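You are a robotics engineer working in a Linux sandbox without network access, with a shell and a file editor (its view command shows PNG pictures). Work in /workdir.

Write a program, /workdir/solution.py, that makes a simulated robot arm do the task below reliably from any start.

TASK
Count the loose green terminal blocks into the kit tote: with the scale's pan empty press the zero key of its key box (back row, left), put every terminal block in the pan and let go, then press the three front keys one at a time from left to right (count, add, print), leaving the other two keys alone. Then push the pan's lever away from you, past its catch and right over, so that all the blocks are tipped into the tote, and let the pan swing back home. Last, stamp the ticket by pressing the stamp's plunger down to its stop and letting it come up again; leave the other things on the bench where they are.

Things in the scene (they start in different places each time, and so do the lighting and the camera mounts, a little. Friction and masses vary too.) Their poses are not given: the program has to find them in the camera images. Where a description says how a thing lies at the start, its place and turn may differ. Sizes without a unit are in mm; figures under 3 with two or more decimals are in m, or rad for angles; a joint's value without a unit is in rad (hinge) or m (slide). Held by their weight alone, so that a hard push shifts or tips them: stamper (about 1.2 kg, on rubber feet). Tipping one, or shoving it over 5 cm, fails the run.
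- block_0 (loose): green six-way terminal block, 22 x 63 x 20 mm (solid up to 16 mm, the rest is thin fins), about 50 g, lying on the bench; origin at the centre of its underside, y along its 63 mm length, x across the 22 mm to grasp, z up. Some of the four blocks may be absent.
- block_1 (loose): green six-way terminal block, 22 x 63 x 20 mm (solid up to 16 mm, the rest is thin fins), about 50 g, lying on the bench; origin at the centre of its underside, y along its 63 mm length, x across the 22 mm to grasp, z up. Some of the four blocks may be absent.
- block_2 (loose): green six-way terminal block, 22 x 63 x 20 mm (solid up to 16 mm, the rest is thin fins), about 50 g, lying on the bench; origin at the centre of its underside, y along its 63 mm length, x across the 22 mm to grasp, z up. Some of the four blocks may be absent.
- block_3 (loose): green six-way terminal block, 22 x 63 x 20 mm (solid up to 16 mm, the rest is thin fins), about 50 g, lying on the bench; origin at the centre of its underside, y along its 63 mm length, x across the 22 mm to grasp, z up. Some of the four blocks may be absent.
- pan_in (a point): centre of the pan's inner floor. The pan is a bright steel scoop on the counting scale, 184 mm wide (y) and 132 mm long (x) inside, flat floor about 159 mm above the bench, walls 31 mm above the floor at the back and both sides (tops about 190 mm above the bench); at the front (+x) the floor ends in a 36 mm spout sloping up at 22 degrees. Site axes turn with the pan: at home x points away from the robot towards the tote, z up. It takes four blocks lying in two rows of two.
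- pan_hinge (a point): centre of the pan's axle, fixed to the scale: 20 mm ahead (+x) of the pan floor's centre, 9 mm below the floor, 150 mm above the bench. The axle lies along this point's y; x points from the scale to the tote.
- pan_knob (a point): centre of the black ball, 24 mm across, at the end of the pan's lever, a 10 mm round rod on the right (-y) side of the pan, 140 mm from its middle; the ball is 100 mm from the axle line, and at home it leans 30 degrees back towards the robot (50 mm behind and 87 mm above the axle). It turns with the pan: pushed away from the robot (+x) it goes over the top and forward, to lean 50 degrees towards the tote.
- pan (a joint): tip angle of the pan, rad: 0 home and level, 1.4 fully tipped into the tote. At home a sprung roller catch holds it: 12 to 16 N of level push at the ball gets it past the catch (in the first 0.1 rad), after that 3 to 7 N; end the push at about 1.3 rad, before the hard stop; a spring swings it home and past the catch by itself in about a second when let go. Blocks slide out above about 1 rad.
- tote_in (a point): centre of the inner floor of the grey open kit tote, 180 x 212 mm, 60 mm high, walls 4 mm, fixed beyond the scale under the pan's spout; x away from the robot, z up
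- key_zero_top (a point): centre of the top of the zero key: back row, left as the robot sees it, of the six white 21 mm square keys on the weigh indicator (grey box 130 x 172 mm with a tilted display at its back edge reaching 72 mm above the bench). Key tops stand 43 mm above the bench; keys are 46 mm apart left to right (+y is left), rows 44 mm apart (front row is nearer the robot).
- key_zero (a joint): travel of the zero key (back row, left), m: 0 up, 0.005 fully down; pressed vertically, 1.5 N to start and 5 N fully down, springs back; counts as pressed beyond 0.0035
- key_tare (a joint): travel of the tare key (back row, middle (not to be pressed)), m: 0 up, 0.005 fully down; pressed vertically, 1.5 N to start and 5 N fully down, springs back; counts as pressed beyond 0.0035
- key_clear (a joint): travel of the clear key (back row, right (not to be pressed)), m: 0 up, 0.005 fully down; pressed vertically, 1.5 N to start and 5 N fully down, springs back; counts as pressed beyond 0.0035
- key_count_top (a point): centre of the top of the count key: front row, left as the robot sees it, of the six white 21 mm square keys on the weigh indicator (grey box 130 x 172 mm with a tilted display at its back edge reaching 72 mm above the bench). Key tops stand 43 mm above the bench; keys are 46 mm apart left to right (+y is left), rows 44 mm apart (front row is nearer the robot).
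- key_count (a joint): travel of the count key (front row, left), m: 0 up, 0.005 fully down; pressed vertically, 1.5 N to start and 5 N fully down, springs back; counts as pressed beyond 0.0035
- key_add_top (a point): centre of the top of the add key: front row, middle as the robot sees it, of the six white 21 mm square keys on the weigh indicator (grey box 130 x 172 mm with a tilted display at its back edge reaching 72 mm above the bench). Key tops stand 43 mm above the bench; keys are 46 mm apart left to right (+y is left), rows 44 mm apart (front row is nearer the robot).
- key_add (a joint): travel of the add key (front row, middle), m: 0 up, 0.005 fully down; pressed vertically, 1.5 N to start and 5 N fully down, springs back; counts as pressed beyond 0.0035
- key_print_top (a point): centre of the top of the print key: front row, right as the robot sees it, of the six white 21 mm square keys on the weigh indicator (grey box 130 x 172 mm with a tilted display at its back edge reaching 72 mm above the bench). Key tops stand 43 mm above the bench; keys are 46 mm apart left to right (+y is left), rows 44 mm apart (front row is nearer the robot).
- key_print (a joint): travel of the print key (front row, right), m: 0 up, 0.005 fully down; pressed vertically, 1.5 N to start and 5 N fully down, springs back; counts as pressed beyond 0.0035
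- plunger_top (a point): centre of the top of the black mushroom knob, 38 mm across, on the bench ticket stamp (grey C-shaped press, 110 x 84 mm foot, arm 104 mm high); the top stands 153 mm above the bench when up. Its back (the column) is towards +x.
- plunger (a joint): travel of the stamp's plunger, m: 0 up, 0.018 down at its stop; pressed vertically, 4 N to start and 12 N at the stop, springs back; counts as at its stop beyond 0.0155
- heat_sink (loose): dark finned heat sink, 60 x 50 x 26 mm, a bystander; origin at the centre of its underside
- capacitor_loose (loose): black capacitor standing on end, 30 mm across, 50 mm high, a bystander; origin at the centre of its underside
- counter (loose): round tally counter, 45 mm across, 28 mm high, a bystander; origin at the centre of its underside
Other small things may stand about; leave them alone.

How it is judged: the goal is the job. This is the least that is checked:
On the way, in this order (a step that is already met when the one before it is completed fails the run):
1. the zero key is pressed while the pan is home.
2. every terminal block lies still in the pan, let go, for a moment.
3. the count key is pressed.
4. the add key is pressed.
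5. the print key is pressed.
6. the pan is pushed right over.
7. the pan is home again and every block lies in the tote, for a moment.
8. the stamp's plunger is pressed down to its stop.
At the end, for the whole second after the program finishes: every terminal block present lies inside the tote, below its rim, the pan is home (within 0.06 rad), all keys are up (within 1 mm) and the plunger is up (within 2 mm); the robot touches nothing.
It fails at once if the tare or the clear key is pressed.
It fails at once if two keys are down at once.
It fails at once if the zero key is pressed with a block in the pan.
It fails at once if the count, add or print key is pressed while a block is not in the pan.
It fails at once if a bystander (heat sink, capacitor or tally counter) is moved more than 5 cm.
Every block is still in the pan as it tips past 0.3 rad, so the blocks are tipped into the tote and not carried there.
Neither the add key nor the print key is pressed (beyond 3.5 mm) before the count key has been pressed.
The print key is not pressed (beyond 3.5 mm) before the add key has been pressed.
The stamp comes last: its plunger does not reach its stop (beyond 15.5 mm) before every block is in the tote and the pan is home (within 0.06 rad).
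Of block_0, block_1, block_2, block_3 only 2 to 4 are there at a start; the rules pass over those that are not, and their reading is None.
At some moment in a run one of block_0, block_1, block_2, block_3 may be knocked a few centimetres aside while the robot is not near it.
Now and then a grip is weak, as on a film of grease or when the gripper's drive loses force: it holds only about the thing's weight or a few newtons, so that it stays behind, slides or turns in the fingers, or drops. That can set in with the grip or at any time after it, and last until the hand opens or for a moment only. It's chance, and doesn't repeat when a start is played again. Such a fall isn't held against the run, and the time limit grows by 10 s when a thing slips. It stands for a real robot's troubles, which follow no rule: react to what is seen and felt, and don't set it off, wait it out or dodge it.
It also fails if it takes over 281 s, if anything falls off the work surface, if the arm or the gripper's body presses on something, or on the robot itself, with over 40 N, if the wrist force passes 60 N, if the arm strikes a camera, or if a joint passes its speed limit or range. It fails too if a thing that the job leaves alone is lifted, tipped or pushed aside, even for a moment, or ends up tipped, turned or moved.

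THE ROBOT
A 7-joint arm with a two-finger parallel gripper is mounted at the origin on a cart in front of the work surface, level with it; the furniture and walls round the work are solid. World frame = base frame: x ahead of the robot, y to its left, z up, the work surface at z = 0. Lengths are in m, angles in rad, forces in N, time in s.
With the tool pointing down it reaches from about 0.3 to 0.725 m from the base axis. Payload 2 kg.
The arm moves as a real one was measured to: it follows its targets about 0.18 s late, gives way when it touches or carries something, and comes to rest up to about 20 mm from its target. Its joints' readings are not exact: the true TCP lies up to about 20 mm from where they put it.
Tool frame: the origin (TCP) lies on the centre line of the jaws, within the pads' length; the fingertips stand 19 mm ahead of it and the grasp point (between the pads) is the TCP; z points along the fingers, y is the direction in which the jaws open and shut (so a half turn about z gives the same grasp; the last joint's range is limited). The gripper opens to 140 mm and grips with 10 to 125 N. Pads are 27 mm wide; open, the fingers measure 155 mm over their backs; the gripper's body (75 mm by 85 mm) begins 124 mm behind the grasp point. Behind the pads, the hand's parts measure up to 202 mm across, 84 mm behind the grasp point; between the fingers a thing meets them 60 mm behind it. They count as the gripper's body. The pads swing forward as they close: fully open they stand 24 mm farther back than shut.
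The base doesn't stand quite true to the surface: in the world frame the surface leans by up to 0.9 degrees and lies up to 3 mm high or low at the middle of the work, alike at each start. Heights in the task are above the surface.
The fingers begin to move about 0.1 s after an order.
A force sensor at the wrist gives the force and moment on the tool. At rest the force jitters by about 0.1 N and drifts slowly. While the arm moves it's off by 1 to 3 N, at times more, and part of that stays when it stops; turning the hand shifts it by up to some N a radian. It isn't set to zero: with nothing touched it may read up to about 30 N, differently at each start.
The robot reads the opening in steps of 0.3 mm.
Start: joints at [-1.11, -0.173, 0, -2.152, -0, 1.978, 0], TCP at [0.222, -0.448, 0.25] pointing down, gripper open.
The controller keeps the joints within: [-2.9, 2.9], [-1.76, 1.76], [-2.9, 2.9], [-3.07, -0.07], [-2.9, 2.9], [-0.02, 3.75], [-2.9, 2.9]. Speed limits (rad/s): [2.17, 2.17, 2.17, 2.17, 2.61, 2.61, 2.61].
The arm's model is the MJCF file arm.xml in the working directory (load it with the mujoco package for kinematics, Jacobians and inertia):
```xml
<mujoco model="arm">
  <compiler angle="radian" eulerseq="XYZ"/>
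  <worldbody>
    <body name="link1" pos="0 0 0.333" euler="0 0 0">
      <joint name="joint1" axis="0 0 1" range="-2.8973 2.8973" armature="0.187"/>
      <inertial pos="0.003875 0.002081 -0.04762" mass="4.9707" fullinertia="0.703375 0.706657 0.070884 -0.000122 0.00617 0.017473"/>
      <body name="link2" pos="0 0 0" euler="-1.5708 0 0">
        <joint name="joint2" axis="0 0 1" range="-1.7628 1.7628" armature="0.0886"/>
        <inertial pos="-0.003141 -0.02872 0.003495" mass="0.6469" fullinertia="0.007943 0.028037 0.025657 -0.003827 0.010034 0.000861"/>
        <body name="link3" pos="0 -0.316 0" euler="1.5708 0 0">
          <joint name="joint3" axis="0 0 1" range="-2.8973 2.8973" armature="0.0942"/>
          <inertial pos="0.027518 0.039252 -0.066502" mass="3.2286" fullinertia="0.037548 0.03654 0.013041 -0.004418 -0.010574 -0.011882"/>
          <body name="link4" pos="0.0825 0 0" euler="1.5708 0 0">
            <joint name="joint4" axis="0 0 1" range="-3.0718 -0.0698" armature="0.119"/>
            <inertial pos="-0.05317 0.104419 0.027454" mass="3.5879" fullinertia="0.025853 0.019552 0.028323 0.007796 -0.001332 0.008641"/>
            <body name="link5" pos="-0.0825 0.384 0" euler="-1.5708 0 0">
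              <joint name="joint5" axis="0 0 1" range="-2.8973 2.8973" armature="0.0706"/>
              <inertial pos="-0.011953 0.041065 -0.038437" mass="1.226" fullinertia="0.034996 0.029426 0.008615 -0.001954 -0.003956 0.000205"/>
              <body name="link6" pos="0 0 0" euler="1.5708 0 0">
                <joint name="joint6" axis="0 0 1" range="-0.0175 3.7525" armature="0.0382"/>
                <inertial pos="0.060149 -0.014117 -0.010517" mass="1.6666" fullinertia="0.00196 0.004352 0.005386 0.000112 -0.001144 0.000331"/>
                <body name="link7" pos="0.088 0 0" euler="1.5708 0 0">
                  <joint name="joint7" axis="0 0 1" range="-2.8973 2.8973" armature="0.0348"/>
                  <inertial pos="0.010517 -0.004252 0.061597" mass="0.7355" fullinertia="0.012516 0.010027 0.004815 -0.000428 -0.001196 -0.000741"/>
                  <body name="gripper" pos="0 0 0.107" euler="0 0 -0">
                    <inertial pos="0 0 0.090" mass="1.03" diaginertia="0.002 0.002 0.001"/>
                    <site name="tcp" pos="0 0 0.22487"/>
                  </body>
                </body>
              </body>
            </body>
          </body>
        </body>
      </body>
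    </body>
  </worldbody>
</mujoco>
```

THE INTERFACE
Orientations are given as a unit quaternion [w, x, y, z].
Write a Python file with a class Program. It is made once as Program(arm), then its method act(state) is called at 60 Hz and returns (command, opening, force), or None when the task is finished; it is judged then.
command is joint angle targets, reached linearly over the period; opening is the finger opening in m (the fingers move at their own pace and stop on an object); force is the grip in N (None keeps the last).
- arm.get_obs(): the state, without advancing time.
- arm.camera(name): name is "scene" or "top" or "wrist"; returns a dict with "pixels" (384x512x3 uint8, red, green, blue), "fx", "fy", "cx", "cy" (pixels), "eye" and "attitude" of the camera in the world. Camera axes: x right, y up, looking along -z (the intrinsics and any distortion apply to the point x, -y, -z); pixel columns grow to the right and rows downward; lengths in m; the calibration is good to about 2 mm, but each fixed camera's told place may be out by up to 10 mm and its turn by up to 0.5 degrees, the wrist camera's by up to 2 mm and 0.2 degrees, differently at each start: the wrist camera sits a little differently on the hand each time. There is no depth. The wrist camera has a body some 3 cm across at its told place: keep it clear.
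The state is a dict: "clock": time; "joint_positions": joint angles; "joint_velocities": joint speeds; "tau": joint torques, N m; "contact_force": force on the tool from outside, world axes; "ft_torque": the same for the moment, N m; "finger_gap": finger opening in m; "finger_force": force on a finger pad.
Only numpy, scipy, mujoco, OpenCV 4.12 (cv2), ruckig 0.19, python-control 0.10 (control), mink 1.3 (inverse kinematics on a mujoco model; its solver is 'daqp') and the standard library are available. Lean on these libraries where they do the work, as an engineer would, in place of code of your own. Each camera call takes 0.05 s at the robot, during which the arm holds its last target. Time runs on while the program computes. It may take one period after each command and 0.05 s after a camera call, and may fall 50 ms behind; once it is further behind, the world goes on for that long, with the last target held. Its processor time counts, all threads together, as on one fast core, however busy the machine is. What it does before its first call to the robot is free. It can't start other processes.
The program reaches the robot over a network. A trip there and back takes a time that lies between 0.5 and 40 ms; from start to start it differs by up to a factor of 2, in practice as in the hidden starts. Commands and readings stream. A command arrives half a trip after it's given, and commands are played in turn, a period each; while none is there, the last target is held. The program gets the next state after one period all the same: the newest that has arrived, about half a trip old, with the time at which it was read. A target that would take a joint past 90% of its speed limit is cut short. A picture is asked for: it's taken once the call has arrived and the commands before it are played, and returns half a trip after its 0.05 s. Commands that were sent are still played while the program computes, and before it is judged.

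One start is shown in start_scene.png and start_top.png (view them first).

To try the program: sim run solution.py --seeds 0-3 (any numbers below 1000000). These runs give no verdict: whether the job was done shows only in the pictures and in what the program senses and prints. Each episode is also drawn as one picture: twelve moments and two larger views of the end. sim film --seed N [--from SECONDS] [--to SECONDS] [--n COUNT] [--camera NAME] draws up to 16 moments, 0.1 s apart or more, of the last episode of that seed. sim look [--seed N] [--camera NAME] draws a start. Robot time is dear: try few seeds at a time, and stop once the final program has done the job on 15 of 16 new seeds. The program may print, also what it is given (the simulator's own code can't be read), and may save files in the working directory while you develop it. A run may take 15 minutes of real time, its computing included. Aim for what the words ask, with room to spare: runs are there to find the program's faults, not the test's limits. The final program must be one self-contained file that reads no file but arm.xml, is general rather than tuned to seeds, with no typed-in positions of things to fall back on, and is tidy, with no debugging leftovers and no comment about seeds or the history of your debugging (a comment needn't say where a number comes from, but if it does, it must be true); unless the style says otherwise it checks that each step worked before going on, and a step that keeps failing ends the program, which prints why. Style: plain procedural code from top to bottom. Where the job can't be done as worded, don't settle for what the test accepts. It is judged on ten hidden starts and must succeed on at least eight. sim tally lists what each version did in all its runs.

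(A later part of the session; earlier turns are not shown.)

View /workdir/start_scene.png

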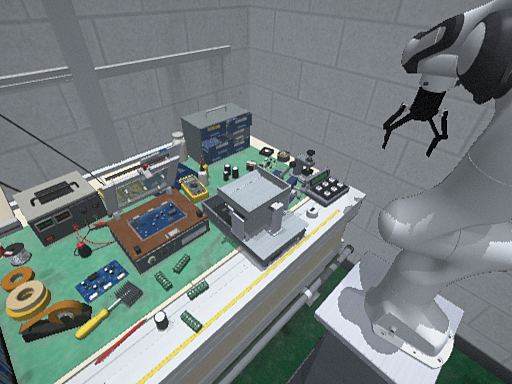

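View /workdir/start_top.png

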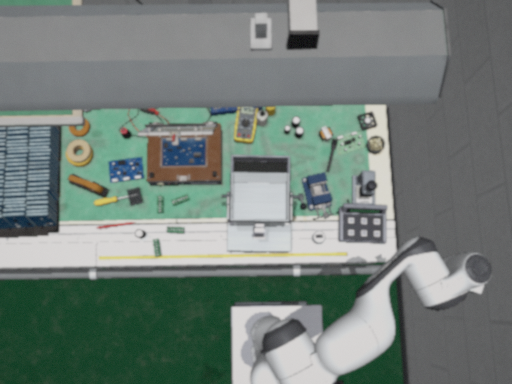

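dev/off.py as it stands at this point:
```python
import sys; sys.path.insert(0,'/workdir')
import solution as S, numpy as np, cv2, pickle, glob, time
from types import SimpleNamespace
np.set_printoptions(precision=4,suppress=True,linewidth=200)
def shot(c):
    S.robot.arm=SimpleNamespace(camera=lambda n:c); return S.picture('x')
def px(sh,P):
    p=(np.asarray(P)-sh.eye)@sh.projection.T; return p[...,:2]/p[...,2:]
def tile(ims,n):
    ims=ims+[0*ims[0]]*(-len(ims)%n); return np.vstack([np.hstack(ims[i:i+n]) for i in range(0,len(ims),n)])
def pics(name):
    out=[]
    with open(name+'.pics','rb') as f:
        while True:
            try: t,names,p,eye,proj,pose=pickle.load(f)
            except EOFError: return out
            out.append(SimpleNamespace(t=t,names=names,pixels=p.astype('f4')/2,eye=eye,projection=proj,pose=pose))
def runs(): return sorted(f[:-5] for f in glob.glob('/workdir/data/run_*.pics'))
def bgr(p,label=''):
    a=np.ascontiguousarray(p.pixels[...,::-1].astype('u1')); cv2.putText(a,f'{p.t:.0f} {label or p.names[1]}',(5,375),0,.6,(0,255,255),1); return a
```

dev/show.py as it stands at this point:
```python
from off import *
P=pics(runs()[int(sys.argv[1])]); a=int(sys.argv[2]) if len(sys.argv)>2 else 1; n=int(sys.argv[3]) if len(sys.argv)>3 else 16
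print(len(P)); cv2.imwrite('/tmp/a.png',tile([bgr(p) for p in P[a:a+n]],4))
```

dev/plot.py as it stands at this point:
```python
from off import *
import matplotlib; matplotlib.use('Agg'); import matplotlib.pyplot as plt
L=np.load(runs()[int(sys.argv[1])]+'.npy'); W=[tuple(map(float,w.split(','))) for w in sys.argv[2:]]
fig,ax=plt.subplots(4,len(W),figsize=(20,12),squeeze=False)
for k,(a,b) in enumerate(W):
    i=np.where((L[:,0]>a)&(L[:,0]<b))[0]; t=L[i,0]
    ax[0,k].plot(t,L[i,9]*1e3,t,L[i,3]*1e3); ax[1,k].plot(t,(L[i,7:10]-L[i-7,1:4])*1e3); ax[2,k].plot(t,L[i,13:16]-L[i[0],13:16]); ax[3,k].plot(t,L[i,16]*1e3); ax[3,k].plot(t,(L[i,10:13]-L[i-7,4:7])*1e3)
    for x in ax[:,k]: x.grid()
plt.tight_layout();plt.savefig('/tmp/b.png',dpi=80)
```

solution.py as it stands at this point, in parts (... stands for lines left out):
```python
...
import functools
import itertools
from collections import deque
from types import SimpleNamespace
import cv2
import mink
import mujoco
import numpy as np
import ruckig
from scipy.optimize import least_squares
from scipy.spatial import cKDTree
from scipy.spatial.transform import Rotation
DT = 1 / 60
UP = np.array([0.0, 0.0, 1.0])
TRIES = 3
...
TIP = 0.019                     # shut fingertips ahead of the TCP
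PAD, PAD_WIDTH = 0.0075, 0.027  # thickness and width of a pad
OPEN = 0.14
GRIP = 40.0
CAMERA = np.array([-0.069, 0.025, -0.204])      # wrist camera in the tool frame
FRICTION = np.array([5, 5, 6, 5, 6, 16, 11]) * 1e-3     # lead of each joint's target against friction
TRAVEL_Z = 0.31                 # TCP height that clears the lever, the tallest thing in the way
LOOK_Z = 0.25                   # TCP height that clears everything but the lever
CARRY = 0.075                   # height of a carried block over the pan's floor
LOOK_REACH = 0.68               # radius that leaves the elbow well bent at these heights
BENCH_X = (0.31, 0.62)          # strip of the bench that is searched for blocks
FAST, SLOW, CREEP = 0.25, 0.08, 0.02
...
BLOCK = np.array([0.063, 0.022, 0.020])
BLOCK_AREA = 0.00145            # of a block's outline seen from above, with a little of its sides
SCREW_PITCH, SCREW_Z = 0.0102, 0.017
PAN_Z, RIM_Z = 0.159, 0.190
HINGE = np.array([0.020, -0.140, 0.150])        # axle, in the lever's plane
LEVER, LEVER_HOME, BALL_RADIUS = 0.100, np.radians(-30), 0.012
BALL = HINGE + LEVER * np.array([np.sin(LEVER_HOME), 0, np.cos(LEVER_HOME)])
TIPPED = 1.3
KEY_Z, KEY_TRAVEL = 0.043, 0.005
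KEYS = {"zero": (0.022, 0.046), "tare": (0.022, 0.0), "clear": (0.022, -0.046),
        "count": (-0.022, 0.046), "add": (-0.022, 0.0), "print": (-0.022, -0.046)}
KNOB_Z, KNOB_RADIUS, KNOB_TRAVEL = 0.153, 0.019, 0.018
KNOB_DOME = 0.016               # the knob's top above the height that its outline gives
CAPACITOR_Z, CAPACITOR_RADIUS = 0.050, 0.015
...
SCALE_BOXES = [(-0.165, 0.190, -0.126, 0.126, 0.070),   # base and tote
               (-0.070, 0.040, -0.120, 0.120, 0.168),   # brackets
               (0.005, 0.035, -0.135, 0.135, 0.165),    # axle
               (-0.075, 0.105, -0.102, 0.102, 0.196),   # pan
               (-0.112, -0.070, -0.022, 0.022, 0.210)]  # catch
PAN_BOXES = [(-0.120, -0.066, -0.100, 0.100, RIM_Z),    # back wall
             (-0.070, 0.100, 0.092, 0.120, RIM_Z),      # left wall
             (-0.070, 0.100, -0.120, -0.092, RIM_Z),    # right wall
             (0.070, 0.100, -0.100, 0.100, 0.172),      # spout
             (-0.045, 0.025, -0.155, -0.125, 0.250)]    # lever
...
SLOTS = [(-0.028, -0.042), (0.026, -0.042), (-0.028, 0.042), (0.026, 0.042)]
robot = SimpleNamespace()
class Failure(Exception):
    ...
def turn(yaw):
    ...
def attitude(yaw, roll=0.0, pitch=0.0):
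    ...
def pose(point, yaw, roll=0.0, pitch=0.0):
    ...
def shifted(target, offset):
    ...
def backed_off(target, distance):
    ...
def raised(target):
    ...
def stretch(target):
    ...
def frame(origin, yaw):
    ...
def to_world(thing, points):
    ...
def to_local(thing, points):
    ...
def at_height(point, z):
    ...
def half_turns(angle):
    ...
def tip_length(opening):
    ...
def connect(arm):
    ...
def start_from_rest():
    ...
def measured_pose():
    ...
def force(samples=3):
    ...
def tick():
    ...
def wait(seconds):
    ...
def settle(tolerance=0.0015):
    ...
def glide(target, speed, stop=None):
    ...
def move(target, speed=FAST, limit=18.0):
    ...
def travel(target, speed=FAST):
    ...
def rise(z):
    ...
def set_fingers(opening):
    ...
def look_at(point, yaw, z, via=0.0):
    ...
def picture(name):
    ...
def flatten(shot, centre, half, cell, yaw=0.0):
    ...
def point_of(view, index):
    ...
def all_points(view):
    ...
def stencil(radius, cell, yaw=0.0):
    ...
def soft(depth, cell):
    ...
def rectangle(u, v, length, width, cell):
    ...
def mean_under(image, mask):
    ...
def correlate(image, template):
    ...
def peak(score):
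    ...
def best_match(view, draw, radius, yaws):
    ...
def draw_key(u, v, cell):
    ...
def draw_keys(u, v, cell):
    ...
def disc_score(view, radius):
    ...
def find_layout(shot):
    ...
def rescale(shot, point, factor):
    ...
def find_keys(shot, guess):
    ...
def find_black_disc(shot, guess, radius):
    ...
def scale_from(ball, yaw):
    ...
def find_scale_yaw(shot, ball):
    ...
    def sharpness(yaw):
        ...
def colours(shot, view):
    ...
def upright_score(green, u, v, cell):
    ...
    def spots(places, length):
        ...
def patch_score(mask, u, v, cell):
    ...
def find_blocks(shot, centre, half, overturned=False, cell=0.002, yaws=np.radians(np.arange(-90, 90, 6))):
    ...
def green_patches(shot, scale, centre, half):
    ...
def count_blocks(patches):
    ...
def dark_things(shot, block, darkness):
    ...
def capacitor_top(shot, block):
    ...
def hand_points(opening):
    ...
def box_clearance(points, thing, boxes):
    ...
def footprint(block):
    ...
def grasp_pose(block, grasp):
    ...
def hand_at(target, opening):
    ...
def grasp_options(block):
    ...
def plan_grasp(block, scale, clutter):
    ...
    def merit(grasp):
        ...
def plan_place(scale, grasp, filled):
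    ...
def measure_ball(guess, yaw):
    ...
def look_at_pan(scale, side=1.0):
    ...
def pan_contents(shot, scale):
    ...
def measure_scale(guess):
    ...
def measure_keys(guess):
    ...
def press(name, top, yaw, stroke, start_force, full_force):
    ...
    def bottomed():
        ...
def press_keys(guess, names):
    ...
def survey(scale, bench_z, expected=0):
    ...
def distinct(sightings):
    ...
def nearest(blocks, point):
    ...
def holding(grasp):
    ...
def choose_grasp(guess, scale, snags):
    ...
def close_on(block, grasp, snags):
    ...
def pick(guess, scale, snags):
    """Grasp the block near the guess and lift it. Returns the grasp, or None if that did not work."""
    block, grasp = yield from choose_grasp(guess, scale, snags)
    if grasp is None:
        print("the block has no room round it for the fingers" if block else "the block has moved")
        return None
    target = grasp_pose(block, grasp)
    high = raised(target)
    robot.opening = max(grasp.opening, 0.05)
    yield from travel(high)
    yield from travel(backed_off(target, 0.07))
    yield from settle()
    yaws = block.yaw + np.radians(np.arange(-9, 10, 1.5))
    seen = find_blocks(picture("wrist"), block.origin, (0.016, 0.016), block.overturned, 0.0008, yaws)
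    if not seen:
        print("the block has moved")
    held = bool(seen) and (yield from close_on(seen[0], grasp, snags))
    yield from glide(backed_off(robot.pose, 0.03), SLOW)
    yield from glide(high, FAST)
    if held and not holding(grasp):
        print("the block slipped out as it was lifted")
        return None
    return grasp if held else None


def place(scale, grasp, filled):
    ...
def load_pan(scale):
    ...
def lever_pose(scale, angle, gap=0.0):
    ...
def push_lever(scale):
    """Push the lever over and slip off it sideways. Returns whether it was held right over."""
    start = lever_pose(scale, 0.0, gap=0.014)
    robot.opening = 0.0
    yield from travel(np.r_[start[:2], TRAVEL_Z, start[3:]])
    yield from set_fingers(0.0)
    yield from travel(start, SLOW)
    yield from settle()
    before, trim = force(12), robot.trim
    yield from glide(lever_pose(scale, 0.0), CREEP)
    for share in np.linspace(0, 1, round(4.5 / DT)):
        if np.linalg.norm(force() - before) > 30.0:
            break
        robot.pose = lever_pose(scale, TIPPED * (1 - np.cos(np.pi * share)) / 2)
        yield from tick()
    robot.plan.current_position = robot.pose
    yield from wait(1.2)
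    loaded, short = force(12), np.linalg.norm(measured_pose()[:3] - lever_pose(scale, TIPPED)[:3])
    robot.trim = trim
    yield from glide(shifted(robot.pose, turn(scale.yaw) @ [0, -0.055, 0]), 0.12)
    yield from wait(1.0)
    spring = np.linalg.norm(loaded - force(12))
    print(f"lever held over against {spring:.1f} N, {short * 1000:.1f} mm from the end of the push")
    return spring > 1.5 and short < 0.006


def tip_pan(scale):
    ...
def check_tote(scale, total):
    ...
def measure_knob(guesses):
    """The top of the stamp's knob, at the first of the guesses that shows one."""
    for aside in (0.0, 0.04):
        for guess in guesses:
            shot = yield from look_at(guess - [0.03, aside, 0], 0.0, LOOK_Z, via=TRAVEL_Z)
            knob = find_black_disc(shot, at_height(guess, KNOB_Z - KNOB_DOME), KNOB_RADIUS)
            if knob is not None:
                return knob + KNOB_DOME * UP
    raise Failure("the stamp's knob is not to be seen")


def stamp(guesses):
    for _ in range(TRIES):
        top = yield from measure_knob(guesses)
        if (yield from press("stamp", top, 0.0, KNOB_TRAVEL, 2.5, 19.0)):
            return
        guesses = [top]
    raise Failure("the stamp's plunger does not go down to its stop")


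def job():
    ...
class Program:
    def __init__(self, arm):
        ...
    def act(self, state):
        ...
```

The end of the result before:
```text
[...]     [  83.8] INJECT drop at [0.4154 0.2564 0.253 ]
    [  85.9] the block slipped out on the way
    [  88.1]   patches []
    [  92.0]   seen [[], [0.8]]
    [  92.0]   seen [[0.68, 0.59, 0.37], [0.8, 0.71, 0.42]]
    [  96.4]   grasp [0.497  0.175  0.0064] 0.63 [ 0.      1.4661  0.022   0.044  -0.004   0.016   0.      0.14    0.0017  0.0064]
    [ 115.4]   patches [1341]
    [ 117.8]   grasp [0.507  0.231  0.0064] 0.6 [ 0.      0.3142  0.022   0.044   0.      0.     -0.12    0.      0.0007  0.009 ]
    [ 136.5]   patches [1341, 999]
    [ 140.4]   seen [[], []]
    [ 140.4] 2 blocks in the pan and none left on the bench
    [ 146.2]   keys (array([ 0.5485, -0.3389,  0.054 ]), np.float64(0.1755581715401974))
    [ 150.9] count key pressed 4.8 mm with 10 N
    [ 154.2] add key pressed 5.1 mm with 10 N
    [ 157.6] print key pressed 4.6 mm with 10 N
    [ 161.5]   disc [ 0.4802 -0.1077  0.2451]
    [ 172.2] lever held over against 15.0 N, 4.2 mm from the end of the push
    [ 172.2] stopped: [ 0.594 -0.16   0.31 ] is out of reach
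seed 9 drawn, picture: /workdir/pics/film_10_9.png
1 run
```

```bash
cd /workdir && python - <<'E'
import sys; sys.path.insert(0,'dev')
from off import *
import matplotlib; matplotlib.use('Agg'); import matplotlib.pyplot as plt
L=np.load(runs()[-1]+'.npy');i=np.where((L[:,0]>163.5)&(L[:,0]<172.2))[0]
sc=S.scale_from(np.array([0.4802,-0.1077,0.2451]),np.radians(1.25))
A=np.linspace(-.2,1.6,1801);P=np.array([S.lever_pose(sc,a)[:3] for a in A])
ang=np.array([A[np.linalg.norm(P-p,axis=1).argmin()] for p in L[i,7:10]])
fig,ax=plt.subplots(2,2,figsize=(16,9));ax=ax.ravel();ax[0].plot(ang,L[i,13:16]-L[i[0],13:16],'.-');ax[1].plot(L[i,0],ang)
j=np.where((L[:,0]>100)&(L[:,0]<116))[0];ax[2].plot(L[j,0],(L[j,7:10]-L[j-7,1:4])*1e3);ax[3].plot(L[j,0],L[j,13:16]-L[j[0],13:16]);ax[3].plot(L[j,0],L[j,9]*50)
for a in ax:a.grid()
plt.tight_layout();plt.savefig('/tmp/b.png',dpi=80)
E
python dev/show.py -1 19 12
```

View /tmp/b.png

View /tmp/a.png

```text
31
```

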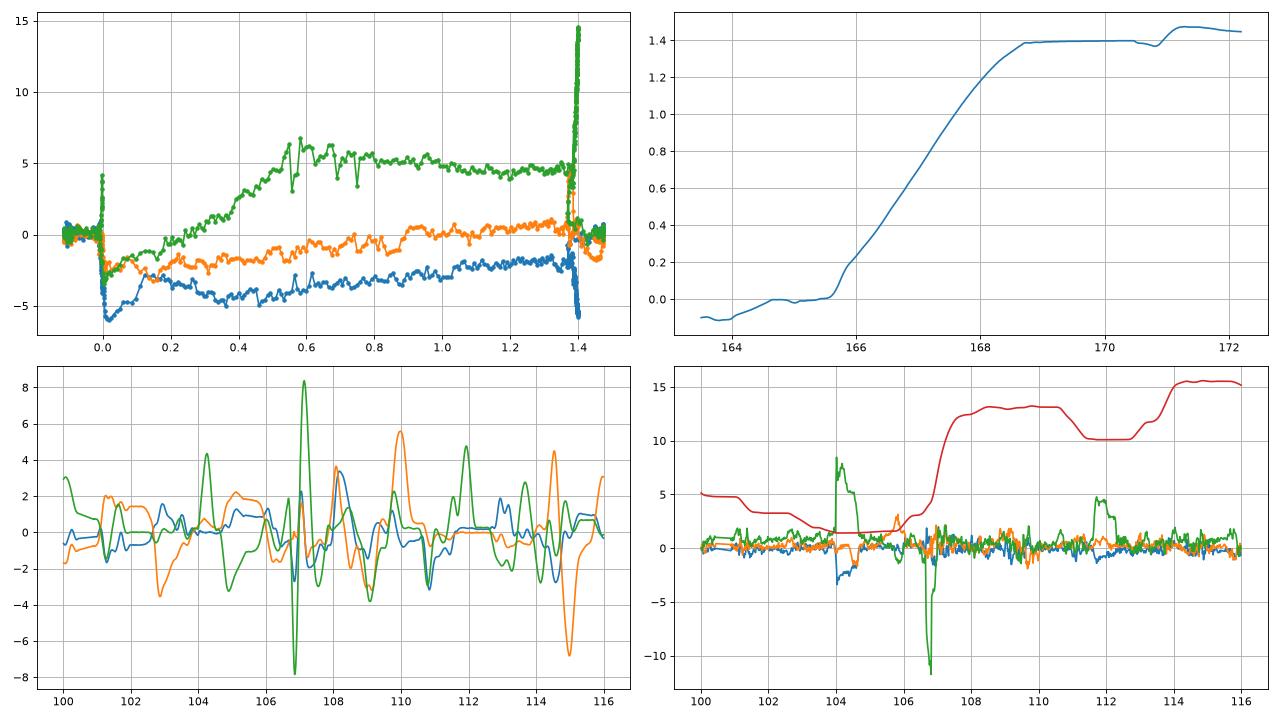

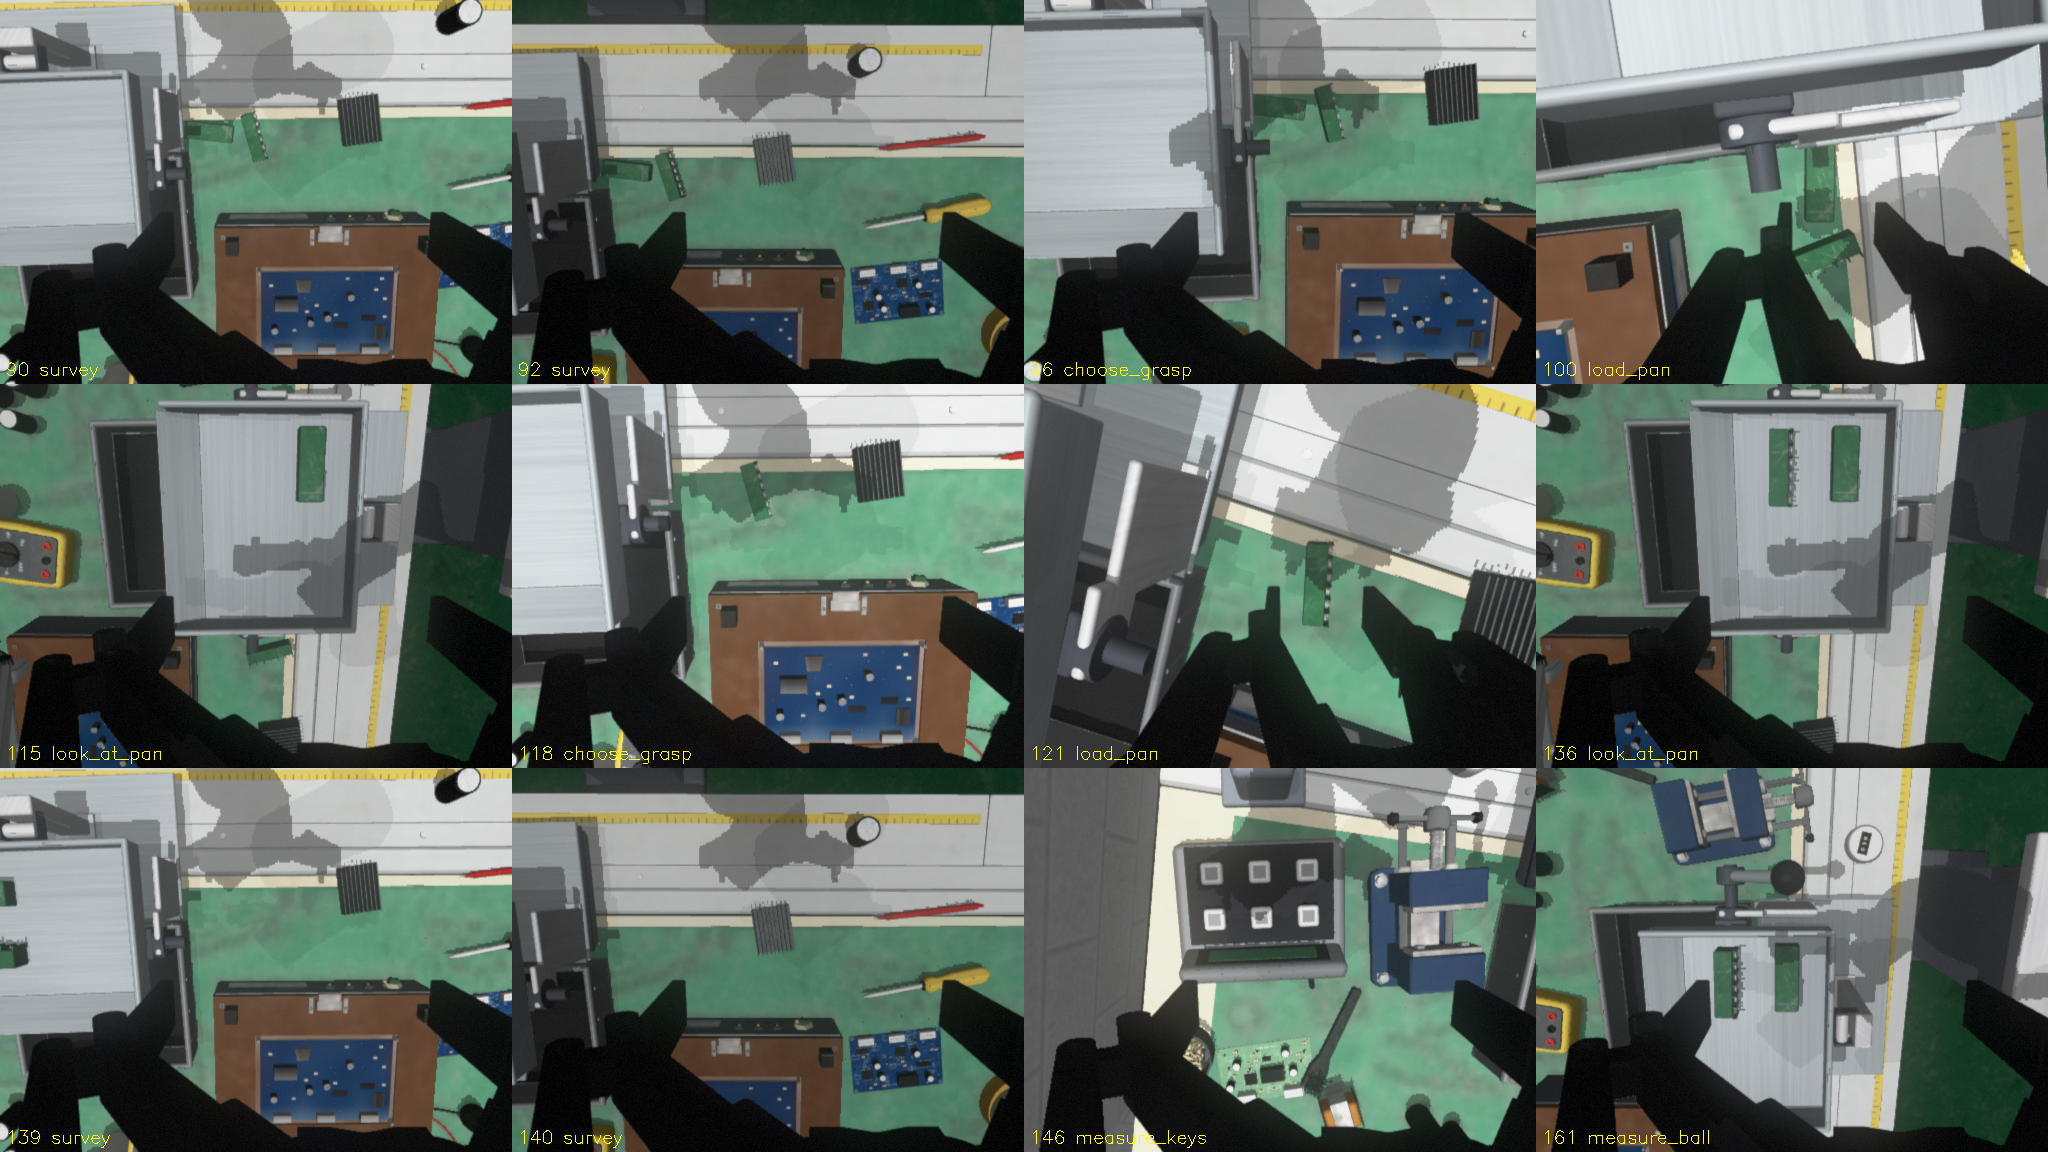

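```bash
cd /workdir && python - <<'E'
s=open('solution.py').read()
def rep(a,b):
    global s
    assert s.count(a)==1,(a,s.count(a)); s=s.replace(a,b)
rep('''    print(f"lever held over''','''    yield from travel(pose(at_height(robot.pose, TRAVEL_Z), robot.pose[3]))
    print(f"lever held over''')
rep('''    high = raised(target)
    robot.opening = max(grasp.opening, 0.05)
    yield from travel(high)
''','''    robot.opening = max(grasp.opening, 0.05)
    yield from travel(raised(target))
''')
rep('''    yield from glide(backed_off(robot.pose, 0.03), SLOW)
    yield from glide(high, FAST)
''','''    yield from glide(backed_off(robot.pose, 0.033), SLOW)
    # A block that lay close by the scale is drawn away from it, so as not to catch under its edges.
    away = max(0.0, 0.14 - to_local(scale, footprint(block))[:, 1].min())
    yield from glide(shifted(robot.pose, [0, away, 0]), SLOW)
    yield from glide(shifted(raised(target), [0, away / 2, 0]), FAST)
''')
rep('''            shot = yield from look_at(guess - [0.03, aside, 0], 0.0, LOOK_Z, via=TRAVEL_Z)
''','''            yaw = np.arctan2(guess[1], guess[0])
            shot = yield from look_at(guess - turn(yaw) @ [0.03, aside, 0], yaw, LOOK_Z, via=TRAVEL_Z)
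''')
rep('press("stamp", top, 0.0,','press("stamp", top, robot.pose[3],')
open('solution.py','w').write(s)
E
awk 'length>115{print FILENAME": "FNR": "length}' solution.py; sed -n '1,/^def green_patches/p' solution.py
```

```text
solution.py: 473: 118
solution.py: 638: 116
"""Count terminal blocks on the scale, tip them into the tote and stamp the ticket.

The top camera gives the rough layout. Each thing is then measured from close by with the wrist
camera, so that most of the arm's position error cancels, and the last millimetres are done by touch.

Functions that move the arm are generators that yield one command per period; job() is the sequence.
A pose is [x, y, z, yaw, roll, pitch] of the TCP, pointing down at zero roll and pitch. Pitch turns
about the jaws' direction and roll about the level line across it. Units are m, rad, N and s.
"""
import functools
import itertools
from collections import deque
from types import SimpleNamespace

import cv2
import mink
import mujoco
import numpy as np
import ruckig
from scipy.optimize import least_squares
from scipy.spatial import cKDTree
from scipy.spatial.transform import Rotation

DT = 1 / 60
UP = np.array([0.0, 0.0, 1.0])
TRIES = 3

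# The robot.
TIP = 0.019                     # shut fingertips ahead of the TCP
PAD, PAD_WIDTH = 0.0075, 0.027  # thickness and width of a pad
OPEN = 0.14
GRIP = 40.0
CAMERA = np.array([-0.069, 0.025, -0.204])      # wrist camera in the tool frame
FRICTION = np.array([5, 5, 6, 5, 6, 16, 11]) * 1e-3     # lead of each joint's target against friction
TRAVEL_Z = 0.31                 # TCP height that clears the lever, the tallest thing in the way
LOOK_Z = 0.25                   # TCP height that clears everything but the lever
CARRY = 0.075                   # height of a carried block over the pan's floor
LOOK_REACH = 0.68               # radius that leaves the elbow well bent at these heights
BENCH_X = (0.31, 0.62)          # strip of the bench that is searched for blocks
FAST, SLOW, CREEP = 0.25, 0.08, 0.02

# The things. The scale's frame has its origin on the bench under the middle of the pan's floor.
BLOCK = np.array([0.063, 0.022, 0.020])
BLOCK_AREA = 0.00145            # of a block's outline seen from above, with a little of its sides
SCREW_PITCH, SCREW_Z = 0.0102, 0.017
PAN_Z, RIM_Z = 0.159, 0.190
HINGE = np.array([0.020, -0.140, 0.150])        # axle, in the lever's plane
LEVER, LEVER_HOME, BALL_RADIUS = 0.100, np.radians(-30), 0.012
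BALL = HINGE + LEVER * np.array([np.sin(LEVER_HOME), 0, np.cos(LEVER_HOME)])
TIPPED = 1.3
KEY_Z, KEY_TRAVEL = 0.043, 0.005
KEYS = {"zero": (0.022, 0.046), "tare": (0.022, 0.0), "clear": (0.022, -0.046),
        "count": (-0.022, 0.046), "add": (-0.022, 0.0), "print": (-0.022, -0.046)}
KNOB_Z, KNOB_RADIUS, KNOB_TRAVEL = 0.153, 0.019, 0.018
KNOB_DOME = 0.016               # the knob's top above the height that its outline gives
CAPACITOR_Z, CAPACITOR_RADIUS = 0.050, 0.015
# Boxes as (x from, x to, y from, y to, height) in the scale's frame.
SCALE_BOXES = [(-0.165, 0.190, -0.126, 0.126, 0.070),   # base and tote
               (-0.070, 0.040, -0.120, 0.120, 0.168),   # brackets
               (0.005, 0.035, -0.135, 0.135, 0.165),    # axle
               (-0.075, 0.105, -0.102, 0.102, 0.196),   # pan
               (-0.112, -0.070, -0.022, 0.022, 0.210)]  # catch
PAN_BOXES = [(-0.120, -0.066, -0.100, 0.100, RIM_Z),    # back wall
             (-0.070, 0.100, 0.092, 0.120, RIM_Z),      # left wall
             (-0.070, 0.100, -0.120, -0.092, RIM_Z),    # right wall
             (0.070, 0.100, -0.100, 0.100, 0.172),      # spout
             (-0.045, 0.025, -0.155, -0.125, 0.250)]    # lever
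# Blocks laid along the axle roll out sideways and cannot end up on end in the tote. The right pair
# is filled first, so that no block is carried over another.
SLOTS = [(-0.028, -0.042), (0.026, -0.042), (-0.028, 0.042), (0.026, 0.042)]

robot = SimpleNamespace()


class Failure(Exception):
    """The job cannot go on; the message says why."""


# ---------------------------------------------------------------- geometry

def turn(yaw):
    return Rotation.from_euler("z", yaw).as_matrix()


def attitude(yaw, roll=0.0, pitch=0.0):
    return Rotation.from_euler("ZXY", [yaw, roll, pitch]).as_matrix() @ np.diag([1.0, -1.0, -1.0])


def pose(point, yaw, roll=0.0, pitch=0.0):
    return np.r_[point, yaw, roll, pitch]


def shifted(target, offset):
    return np.r_[target[:3] + offset, target[3:]]


def backed_off(target, distance):
    """The pose drawn back along the fingers."""
    return shifted(target, -distance * attitude(*target[3:])[:, 2])


def raised(target):
    """The pose drawn back along the fingers until it is clear of the scale."""
    return backed_off(target, LOOK_Z - target[2])


def stretch(target):
    """The distance from shoulder to wrist at the pose; the elbow is straight at 0.72."""
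    fingers = attitude(*target[3:])[:, 2]
    wrist = target[:3] - 0.332 * fingers - 0.333 * UP
    return np.hypot(wrist @ fingers, np.linalg.norm(np.cross(wrist, fingers)) - 0.088)


def frame(origin, yaw):
    return SimpleNamespace(origin=np.array(origin, float), yaw=yaw)


def to_world(thing, points):
    return thing.origin + np.asarray(points) @ turn(thing.yaw).T


def to_local(thing, points):
    return (np.asarray(points) - thing.origin) @ turn(thing.yaw)


def at_height(point, z):
    return np.r_[point[:2], z]


def half_turns(angle):
    """The angle, less whole half turns, within a quarter turn of zero."""
    return (angle + np.pi / 2) % np.pi - np.pi / 2


def tip_length(opening):
    """How far the fingertips stand ahead of the TCP: they swing back on links as they open."""
    return TIP - 0.1 + np.sqrt(0.1 ** 2 - (opening / 2 - 0.005) ** 2)


# ---------------------------------------------------------------- motion

def connect(arm):
    cv2.setNumThreads(1)
    robot.arm = arm
    robot.model = mujoco.MjModel.from_xml_path("arm.xml")
    robot.data = mujoco.MjData(robot.model)
    robot.joints = mink.Configuration(robot.model)
    robot.limits = [mink.ConfigurationLimit(robot.model)]
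    robot.tcp_task = mink.FrameTask("tcp", "site", position_cost=1.0, orientation_cost=0.5)
    robot.posture_task = mink.PostureTask(robot.model, cost=[0, 0, 0.02, 0, 0.005, 0, 0])
    robot.posture_task.set_target(np.zeros(7))
    robot.planner = ruckig.Ruckig(6, DT)
    robot.plan, robot.step = ruckig.InputParameter(6), ruckig.OutputParameter(6)
    robot.plan.synchronization = ruckig.Synchronization.Phase
    robot.trim, robot.direction = np.zeros(7), np.zeros(7)
    robot.forces = deque(maxlen=12)
    robot.opening = OPEN


def start_from_rest():
    joints = np.array(robot.state["joint_positions"])
    robot.joints.update(joints)
    robot.trail = deque([joints] * 9, maxlen=9)
    robot.pose = measured_pose()
    robot.plan.current_position = robot.pose


def measured_pose():
    robot.data.qpos[:] = robot.state["joint_positions"]
    mujoco.mj_kinematics(robot.model, robot.data)
    matrix = robot.data.site_xmat[0].reshape(3, 3) @ np.diag([1.0, -1.0, -1.0])
    return np.r_[robot.data.site_xpos[0], Rotation.from_matrix(matrix).as_euler("ZXY")]


def force(samples=3):
    return np.mean(list(robot.forces)[-samples:], axis=0)


def tick():
    """Follow robot.pose for one period, making up for the arm's lag, friction and sag."""
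    target = mink.SO3.from_matrix(attitude(*robot.pose[3:]))
    robot.tcp_task.set_target(mink.SE3.from_rotation_and_translation(target, robot.pose[:3]))
    for _ in range(2):
        change = mink.solve_ik(robot.joints, [robot.tcp_task, robot.posture_task], 1.0, "daqp",
                               damping=1e-4, limits=robot.limits)
        robot.joints.integrate_inplace(change, 1.0)
    trail = robot.trail
    trail.append(robot.joints.q.copy())
    speed = (trail[-1] - trail[-2]) / DT
    acceleration = (trail[-1] - 2 * trail[-2] + trail[-3]) / DT ** 2
    # The arm is compared with where it was sent seven periods ago, which is its dead time.
    error = trail[1] - robot.state["joint_positions"]
    speed_error = (trail[1] - trail[0]) / DT - robot.state["joint_velocities"]
    robot.trim = np.clip(robot.trim + 3.0 * DT * error, -0.06, 0.06)
    robot.direction = np.clip(robot.direction + speed * DT / 0.0007, -1, 1)
    ahead = 0.11 * speed + 0.015 * acceleration + FRICTION * robot.direction
    yield trail[-1] + ahead + 0.7 * error + 0.06 * speed_error + robot.trim, robot.opening, GRIP


def wait(seconds):
    for _ in range(round(seconds / DT)):
        yield from tick()


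def settle(tolerance=0.0015):
    """Wait until the arm is at rest at its target, or as near as it gets in a second and a half."""
    yield from wait(0.3)
    for _ in range(round(1.2 / DT)):
        near = np.linalg.norm(measured_pose()[:3] - robot.pose[:3]) < tolerance
        if near and np.abs(robot.state["joint_velocities"]).max() < 0.015:
            return
        yield from tick()


def glide(target, speed, stop=None):
    """Move in a straight line. Returns True, still moving, as soon as stop() is true."""
    if stretch(target) > 0.705:
        raise Failure(f"{target[:3].round(3)} is out of reach")
    robot.plan.target_position = target
    robot.plan.max_velocity = [speed] * 3 + [1.15, 0.5, 0.5]
    robot.plan.max_acceleration = [0.6] * 3 + [3.0, 1.2, 1.2]
    robot.plan.max_jerk = [3.0] * 3 + [15.0, 6.0, 6.0]
    result = ruckig.Result.Working
    while result == ruckig.Result.Working:
        if stop and stop():
            return True
        result = robot.planner.update(robot.plan, robot.step)
        robot.step.pass_to_input(robot.plan)
        robot.pose = np.array(robot.step.new_position)
        yield from tick()
    return False


def move(target, speed=FAST, limit=18.0):
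    """Move until the force has changed by the limit. Returns the pose of that touch, or None."""
    before, trim = force(12), robot.trim
    if not (yield from glide(target, speed, lambda: np.linalg.norm(force() - before) > limit)):
        return None
    touch = np.r_[measured_pose()[:3], robot.pose[3:]]
    robot.trim = trim
    yield from glide(touch, max(speed, SLOW))
    return touch


def travel(target, speed=FAST):
    """Move through what should be free space."""
    if (yield from move(target, speed)) is not None:
        raise Failure(f"the hand ran into something at {robot.pose[:3].round(3)}")


def rise(z):
    """Go straight up to the height, if below it."""
    if robot.pose[2] < z - 0.001:
        yield from glide(np.r_[robot.pose[:2], z, robot.pose[3:]], FAST)


def set_fingers(opening):
    """Order an opening and wait until the fingers have stopped."""
    robot.opening = opening
    if abs(robot.state["finger_gap"] - opening) < 0.001:
        return
    yield from wait(0.2)
    for _ in range(15):
        gap = robot.state["finger_gap"]
        yield from wait(0.1)
        if abs(robot.state["finger_gap"] - gap) < 0.0005:
            return


def look_at(point, yaw, z, via=0.0):
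    """Take a wrist picture from over the point, with the fingers open, travelling at via or higher."""
    tcp = at_height(point - attitude(yaw) @ CAMERA, z)
    tcp[:2] *= min(1.0, LOOK_REACH / np.hypot(*tcp[:2]))
    level = max(z, via)
    yield from rise(level)
    robot.opening = OPEN
    yield from travel(pose(at_height(tcp, level), yaw))
    yield from travel(pose(tcp, yaw))
    yield from settle(0.01)
    return picture("wrist")


# ---------------------------------------------------------------- vision

def picture(name):
    camera = robot.arm.camera(name)
    lens = np.array([[camera["fx"], 0, camera["cx"]], [0, camera["fy"], camera["cy"]], [0, 0, 1]])
    axes = Rotation.from_quat(camera["attitude"], scalar_first=True).as_matrix() * [1, -1, -1]
    return SimpleNamespace(pixels=camera["pixels"].astype(np.float32), eye=np.array(camera["eye"]),
                           projection=lens @ axes.T)


def flatten(shot, centre, half, cell, yaw=0.0):
    """The picture redrawn on the level plane through centre: rows go along x and columns along y."""
    rows, columns = (2 * round(h / cell) + 1 for h in half)
    corner = frame(centre - turn(yaw) @ [rows // 2 * cell, columns // 2 * cell, 0], yaw)
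    plane = np.c_[turn(yaw)[:, 1] * cell, turn(yaw)[:, 0] * cell, corner.origin - shot.eye]
    pixels = cv2.warpPerspective(shot.pixels, shot.projection @ plane, (columns, rows),
                                 flags=cv2.INTER_LINEAR | cv2.WARP_INVERSE_MAP)
    return SimpleNamespace(pixels=pixels, corner=corner, cell=cell,
                           light=np.log(pixels.max(axis=2) + 8))


def point_of(view, index):
    index = np.asarray(index, float)
    return to_world(view.corner, np.concatenate([index, 0 * index[..., :1]], axis=-1) * view.cell)


def all_points(view):
    return point_of(view, np.stack(np.indices(view.light.shape), axis=-1))


def stencil(radius, cell, yaw=0.0):
    """Coordinates, along and across the yaw, of the cells of a square template."""
    n = round(radius / cell)
    x, y = np.mgrid[-n:n + 1, -n:n + 1].astype(np.float32) * cell
    c, s = float(np.cos(yaw)), float(np.sin(yaw))
    return c * x + s * y, c * y - s * x


def soft(depth, cell):
    """The share of a cell that is inside an outline, given how deep inside its middle lies."""
    return np.clip(depth / cell + 0.5, 0, 1).astype(np.float32)


def rectangle(u, v, length, width, cell):
    return soft(np.minimum(length / 2 - abs(u), width / 2 - abs(v)), cell)


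def mean_under(image, mask):
    return cv2.filter2D(image, -1, mask / mask.sum(), borderType=cv2.BORDER_REPLICATE)


def correlate(image, template):
    n = len(template) // 2
    padded = cv2.copyMakeBorder(image, n, n, n, n, cv2.BORDER_REPLICATE)
    return cv2.matchTemplate(padded, template, cv2.TM_CCOEFF_NORMED)


def peak(score):
    return np.array(np.unravel_index(score.argmax(), score.shape))


def best_match(view, draw, radius, yaws):
    """The score and the frame at which the template draw(u, v, cell) fits the view best."""
    scores = [correlate(view.light, draw(*stencil(radius, view.cell, yaw), view.cell)) for yaw in yaws]
    best = int(np.argmax([score.max() for score in scores]))
    return scores[best].max(), frame(point_of(view, peak(scores[best])), yaws[best])


def draw_key(u, v, cell):
    return rectangle(u, v, 0.020, 0.020, cell) - 0.4 * rectangle(u, v, 0.011, 0.011, cell)


def draw_keys(u, v, cell):
    return sum(draw_key(u - x, v - y, cell) for x, y in KEYS.values())


def disc_score(view, radius):
    """How much darker a disc is than the darker half of its surroundings, everywhere in the view."""
    u, v = stencil(1.6 * radius, view.cell)
    distance, bearing = np.hypot(u, v), np.arctan2(v, u)
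    ring = soft(0.2 * radius - abs(distance - 1.35 * radius), view.cell)
    sectors = [mean_under(view.light, ring * (np.cos(bearing - b) > 0.92)) for b in np.arange(8) * np.pi / 4]
    inside = mean_under(view.light, soft(0.85 * radius - distance, view.cell))
    return np.sort(sectors, axis=0)[:4].mean(axis=0) - inside


def find_layout(shot):
    """Rough frames of the scale and the keys, and the places where the stamp's knob may be."""
    middle, half = np.array([0.52, 0.0, 0.0]), (0.24, 0.56)
    score, keys = best_match(flatten(shot, middle + KEY_Z * UP, half, 0.002), draw_keys, 0.056,
                             np.radians(np.arange(-40, 41, 4)))
    if score < 0.45:
        raise Failure("the top camera does not show the key box")

    # The scale shows as a bright pan with the dark inside of the tote just beyond its spout.
    view = flatten(shot, middle + PAN_Z * UP, half, 0.004)
    u, v = stencil(0.16, view.cell)
    strips = [[mean_under(view.light, rectangle(u - x, v - y, length, 0.06, view.cell))
               for y in (-0.062, 0.0, 0.062)] for x, length in ((0.07, 0.06), (0.125, 0.04))]
    score = np.min(np.subtract(*strips), axis=0)
    if score.max() < 0.3:
        raise Failure("the top camera does not show the scale")
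    scale = frame(at_height(point_of(view, peak(score)), 0.0), 0.0)

    view = flatten(shot, middle + KNOB_Z * UP, half, 0.002)
    points, score = all_points(view), disc_score(view, KNOB_RADIUS)
    score[np.hypot(points[..., 0], points[..., 1]) > 0.76] = -1
    score[np.all(abs(to_local(keys, points)[..., :2]) < (0.065, 0.086), axis=-1)] = -1
    score[to_local(scale, points)[..., 1] > -0.2] = -1
    knobs = []
    for _ in range(4):
        knobs.append(point_of(view, peak(score)))
        score[np.linalg.norm(points - knobs[-1], axis=-1) < 0.05] = -1
    return scale, keys, knobs


def rescale(shot, point, factor):
    """The point moved along its line of sight to factor times its distance."""
    return shot.eye + (point - shot.eye) * factor


def find_keys(shot, guess):
    """The frame in the middle of the keys' tops; its height comes from their known spacing."""
    score, keys = best_match(flatten(shot, guess.origin, (0.1, 0.12), 0.001), draw_keys, 0.056,
                             guess.yaw + np.radians(np.arange(-8, 9, 2)))
    if score < 0.5:
        return None
    seen = []
    for x, y in KEYS.values():
        view = flatten(shot, to_world(keys, [x, y, 0]), (0.013, 0.013), 0.00025, keys.yaw)
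        seen.append(best_match(view, draw_key, 0.008, [0.0])[1].origin[:2] @ [1, 1j])
    model = np.array(list(KEYS.values())) @ [1, 1j]
    factor, middle = np.polyfit(model, seen, 1)
    if abs(factor * model + middle - seen).max() > 0.002:
        return None
    origin = np.array([middle.real, middle.imag, keys.origin[2]])
    return frame(rescale(shot, origin, 1 / abs(factor)), np.angle(factor))


def find_black_disc(shot, guess, radius):
    """The centre of a black ball or knob near the guess; its height comes from its known size."""
    view = flatten(shot, guess, (0.06, 0.06), 0.001)
    score = disc_score(view, radius)
    if score.max() < 0.2:
        return None
    centre = point_of(view, peak(score))
    bearings = np.linspace(0, 2 * np.pi, 72, endpoint=False)
    rays = np.c_[np.cos(bearings), np.sin(bearings)]
    radii = np.linspace(0.75, 1.25, 61) * radius
    for _ in range(2):
        view = flatten(shot, centre, (1.4 * radius, 1.4 * radius), 0.00025)
        spots = (rays[:, None] * radii[:, None] / view.cell + len(view.light) // 2).astype(np.float32)
        profiles = cv2.remap(view.pixels.max(axis=2), spots[..., 1], spots[..., 0], cv2.INTER_LINEAR)
        slopes = np.gradient(cv2.GaussianBlur(profiles, (9, 1), 0), axis=1)
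        edge = rays * radii[slopes.argmax(axis=1), None]
        fit = least_squares(lambda c: np.linalg.norm(edge - c[:2], axis=1) - c[2], [0, 0, radius],
                            loss="cauchy", f_scale=0.0003)
        centre = rescale(shot, centre + np.r_[fit.x[:2], 0], radius / fit.x[2])
    if np.mean(abs(fit.fun) < 0.0007) < 0.55 or abs(centre[2] - guess[2]) > 0.035:
        return None
    return centre


def scale_from(ball, yaw):
    return frame(ball - turn(yaw) @ BALL, yaw)


def find_scale_yaw(shot, ball):
    """The yaw at which the pan's long straight edges line up best with the rows and columns."""
    def sharpness(yaw):
        centre = to_world(scale_from(ball, yaw), [0.015, 0, RIM_Z])
        light = flatten(shot, centre, (0.09, 0.1), 0.001, yaw).light
        return sum(np.sum(np.diff(light.mean(axis=axis)) ** 2) for axis in (0, 1))
    return max(np.radians(np.arange(-12, 12.1, 0.25)), key=sharpness)


def colours(shot, view):
    """Log ratios of green to red and to blue, which shadows leave unchanged; zero for white."""
    sample = shot.pixels[::4, ::4].reshape(-1, 3)
    white = np.median(sample[sample.min(axis=1) >= np.percentile(sample.min(axis=1), 92)], axis=0)
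    red, green, blue = cv2.split(np.log((view.pixels + 2) / white))
    return green - red, green - blue


def upright_score(green, u, v, cell):
    """How well a row of six grey screw heads, set in green, fits; a block scores about 1."""
    def spots(places, length):
        return sum(rectangle(u - k * SCREW_PITCH, v, length, 0.004, cell) for k in places)
    green = np.clip(green, 0, 0.25)     # as much as glare leaves of it
    heads = np.maximum(*(mean_under(green, spots(side * np.array([0.5, 1.5, 2.5]), 0.004)) for side in (-1, 1)))
    rails = np.minimum(*(mean_under(green, rectangle(u, v - side, 0.058, 0.004, cell)) for side in (-0.0075, 0.0075)))
    fins = mean_under(green, spots((-2, -1, 0, 1, 2), 0.003))
    score = np.minimum((rails - heads) / 0.2, (fins - heads) / 0.11)
    return score * (score > 0.6)


def patch_score(mask, u, v, cell):
    """How well a plain patch of a block's size fits the mask; a block scores up to 1."""
    halves = [mean_under(mask, rectangle(u - end, v, 0.031, 0.020, cell)) for end in (-0.0155, 0.0155)]
    flanks = [mean_under(mask, rectangle(u, v - side, 0.060, 0.006, cell)) for side in (-0.016, 0.016)]
    ends = mean_under(mask, rectangle(abs(u) - 0.037, v, 0.006, 0.020, cell))
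    return (np.minimum(*halves) + np.mean(halves, axis=0)) / 2 - (flanks[0] + flanks[1] + ends) / 2.5


def find_blocks(shot, centre, half, overturned=False, cell=0.002, yaws=np.radians(np.arange(-90, 90, 6))):
    """Frames (x along the block) of the blocks on the level plane through centre, surest first.

    Upright blocks are known by their screws. Overturned ones have only their colour, which is a
    weaker sign on the green mat, so they are looked for only when asked.
    """
    view = flatten(shot, centre + SCREW_Z * UP, np.add(half, 0.04), cell)
    green, yellow = colours(shot, view)
    any_green = np.clip(np.minimum(green, 2 * yellow) / 0.1 - 1, 0, 1) * (view.pixels[..., 1] > 25)
    block_green = any_green * np.clip((yellow - 0.29 * green - 0.085) / 0.035, 0, 1)
    scores = []
    for yaw in yaws:
        u, v = stencil(0.042, cell, yaw)
        patches = [0.8 * patch_score(mask, u, v, cell) for mask in (any_green, block_green) if overturned]
        scores.append(np.max([upright_score(green, u, v, cell)] + patches, axis=0))
    score, which, points = np.max(scores, axis=0), np.argmax(scores, axis=0), all_points(view)
    score[np.any(abs(points - centre)[..., :2] > half, axis=-1)] = 0
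    blocks = []
    while score.max() > 0.35:
        index = peak(score)
        block = frame(point_of(view, index) - SCREW_Z * UP, yaws[which[tuple(index)]])
        block.score, block.overturned = score.max(), overturned
        blocks.append(block)
        score[np.all(abs(to_local(block, points)[..., :2]) < (0.05, 0.017), axis=-1)] = 0
    return blocks


def green_patches(shot, scale, centre, half):
```

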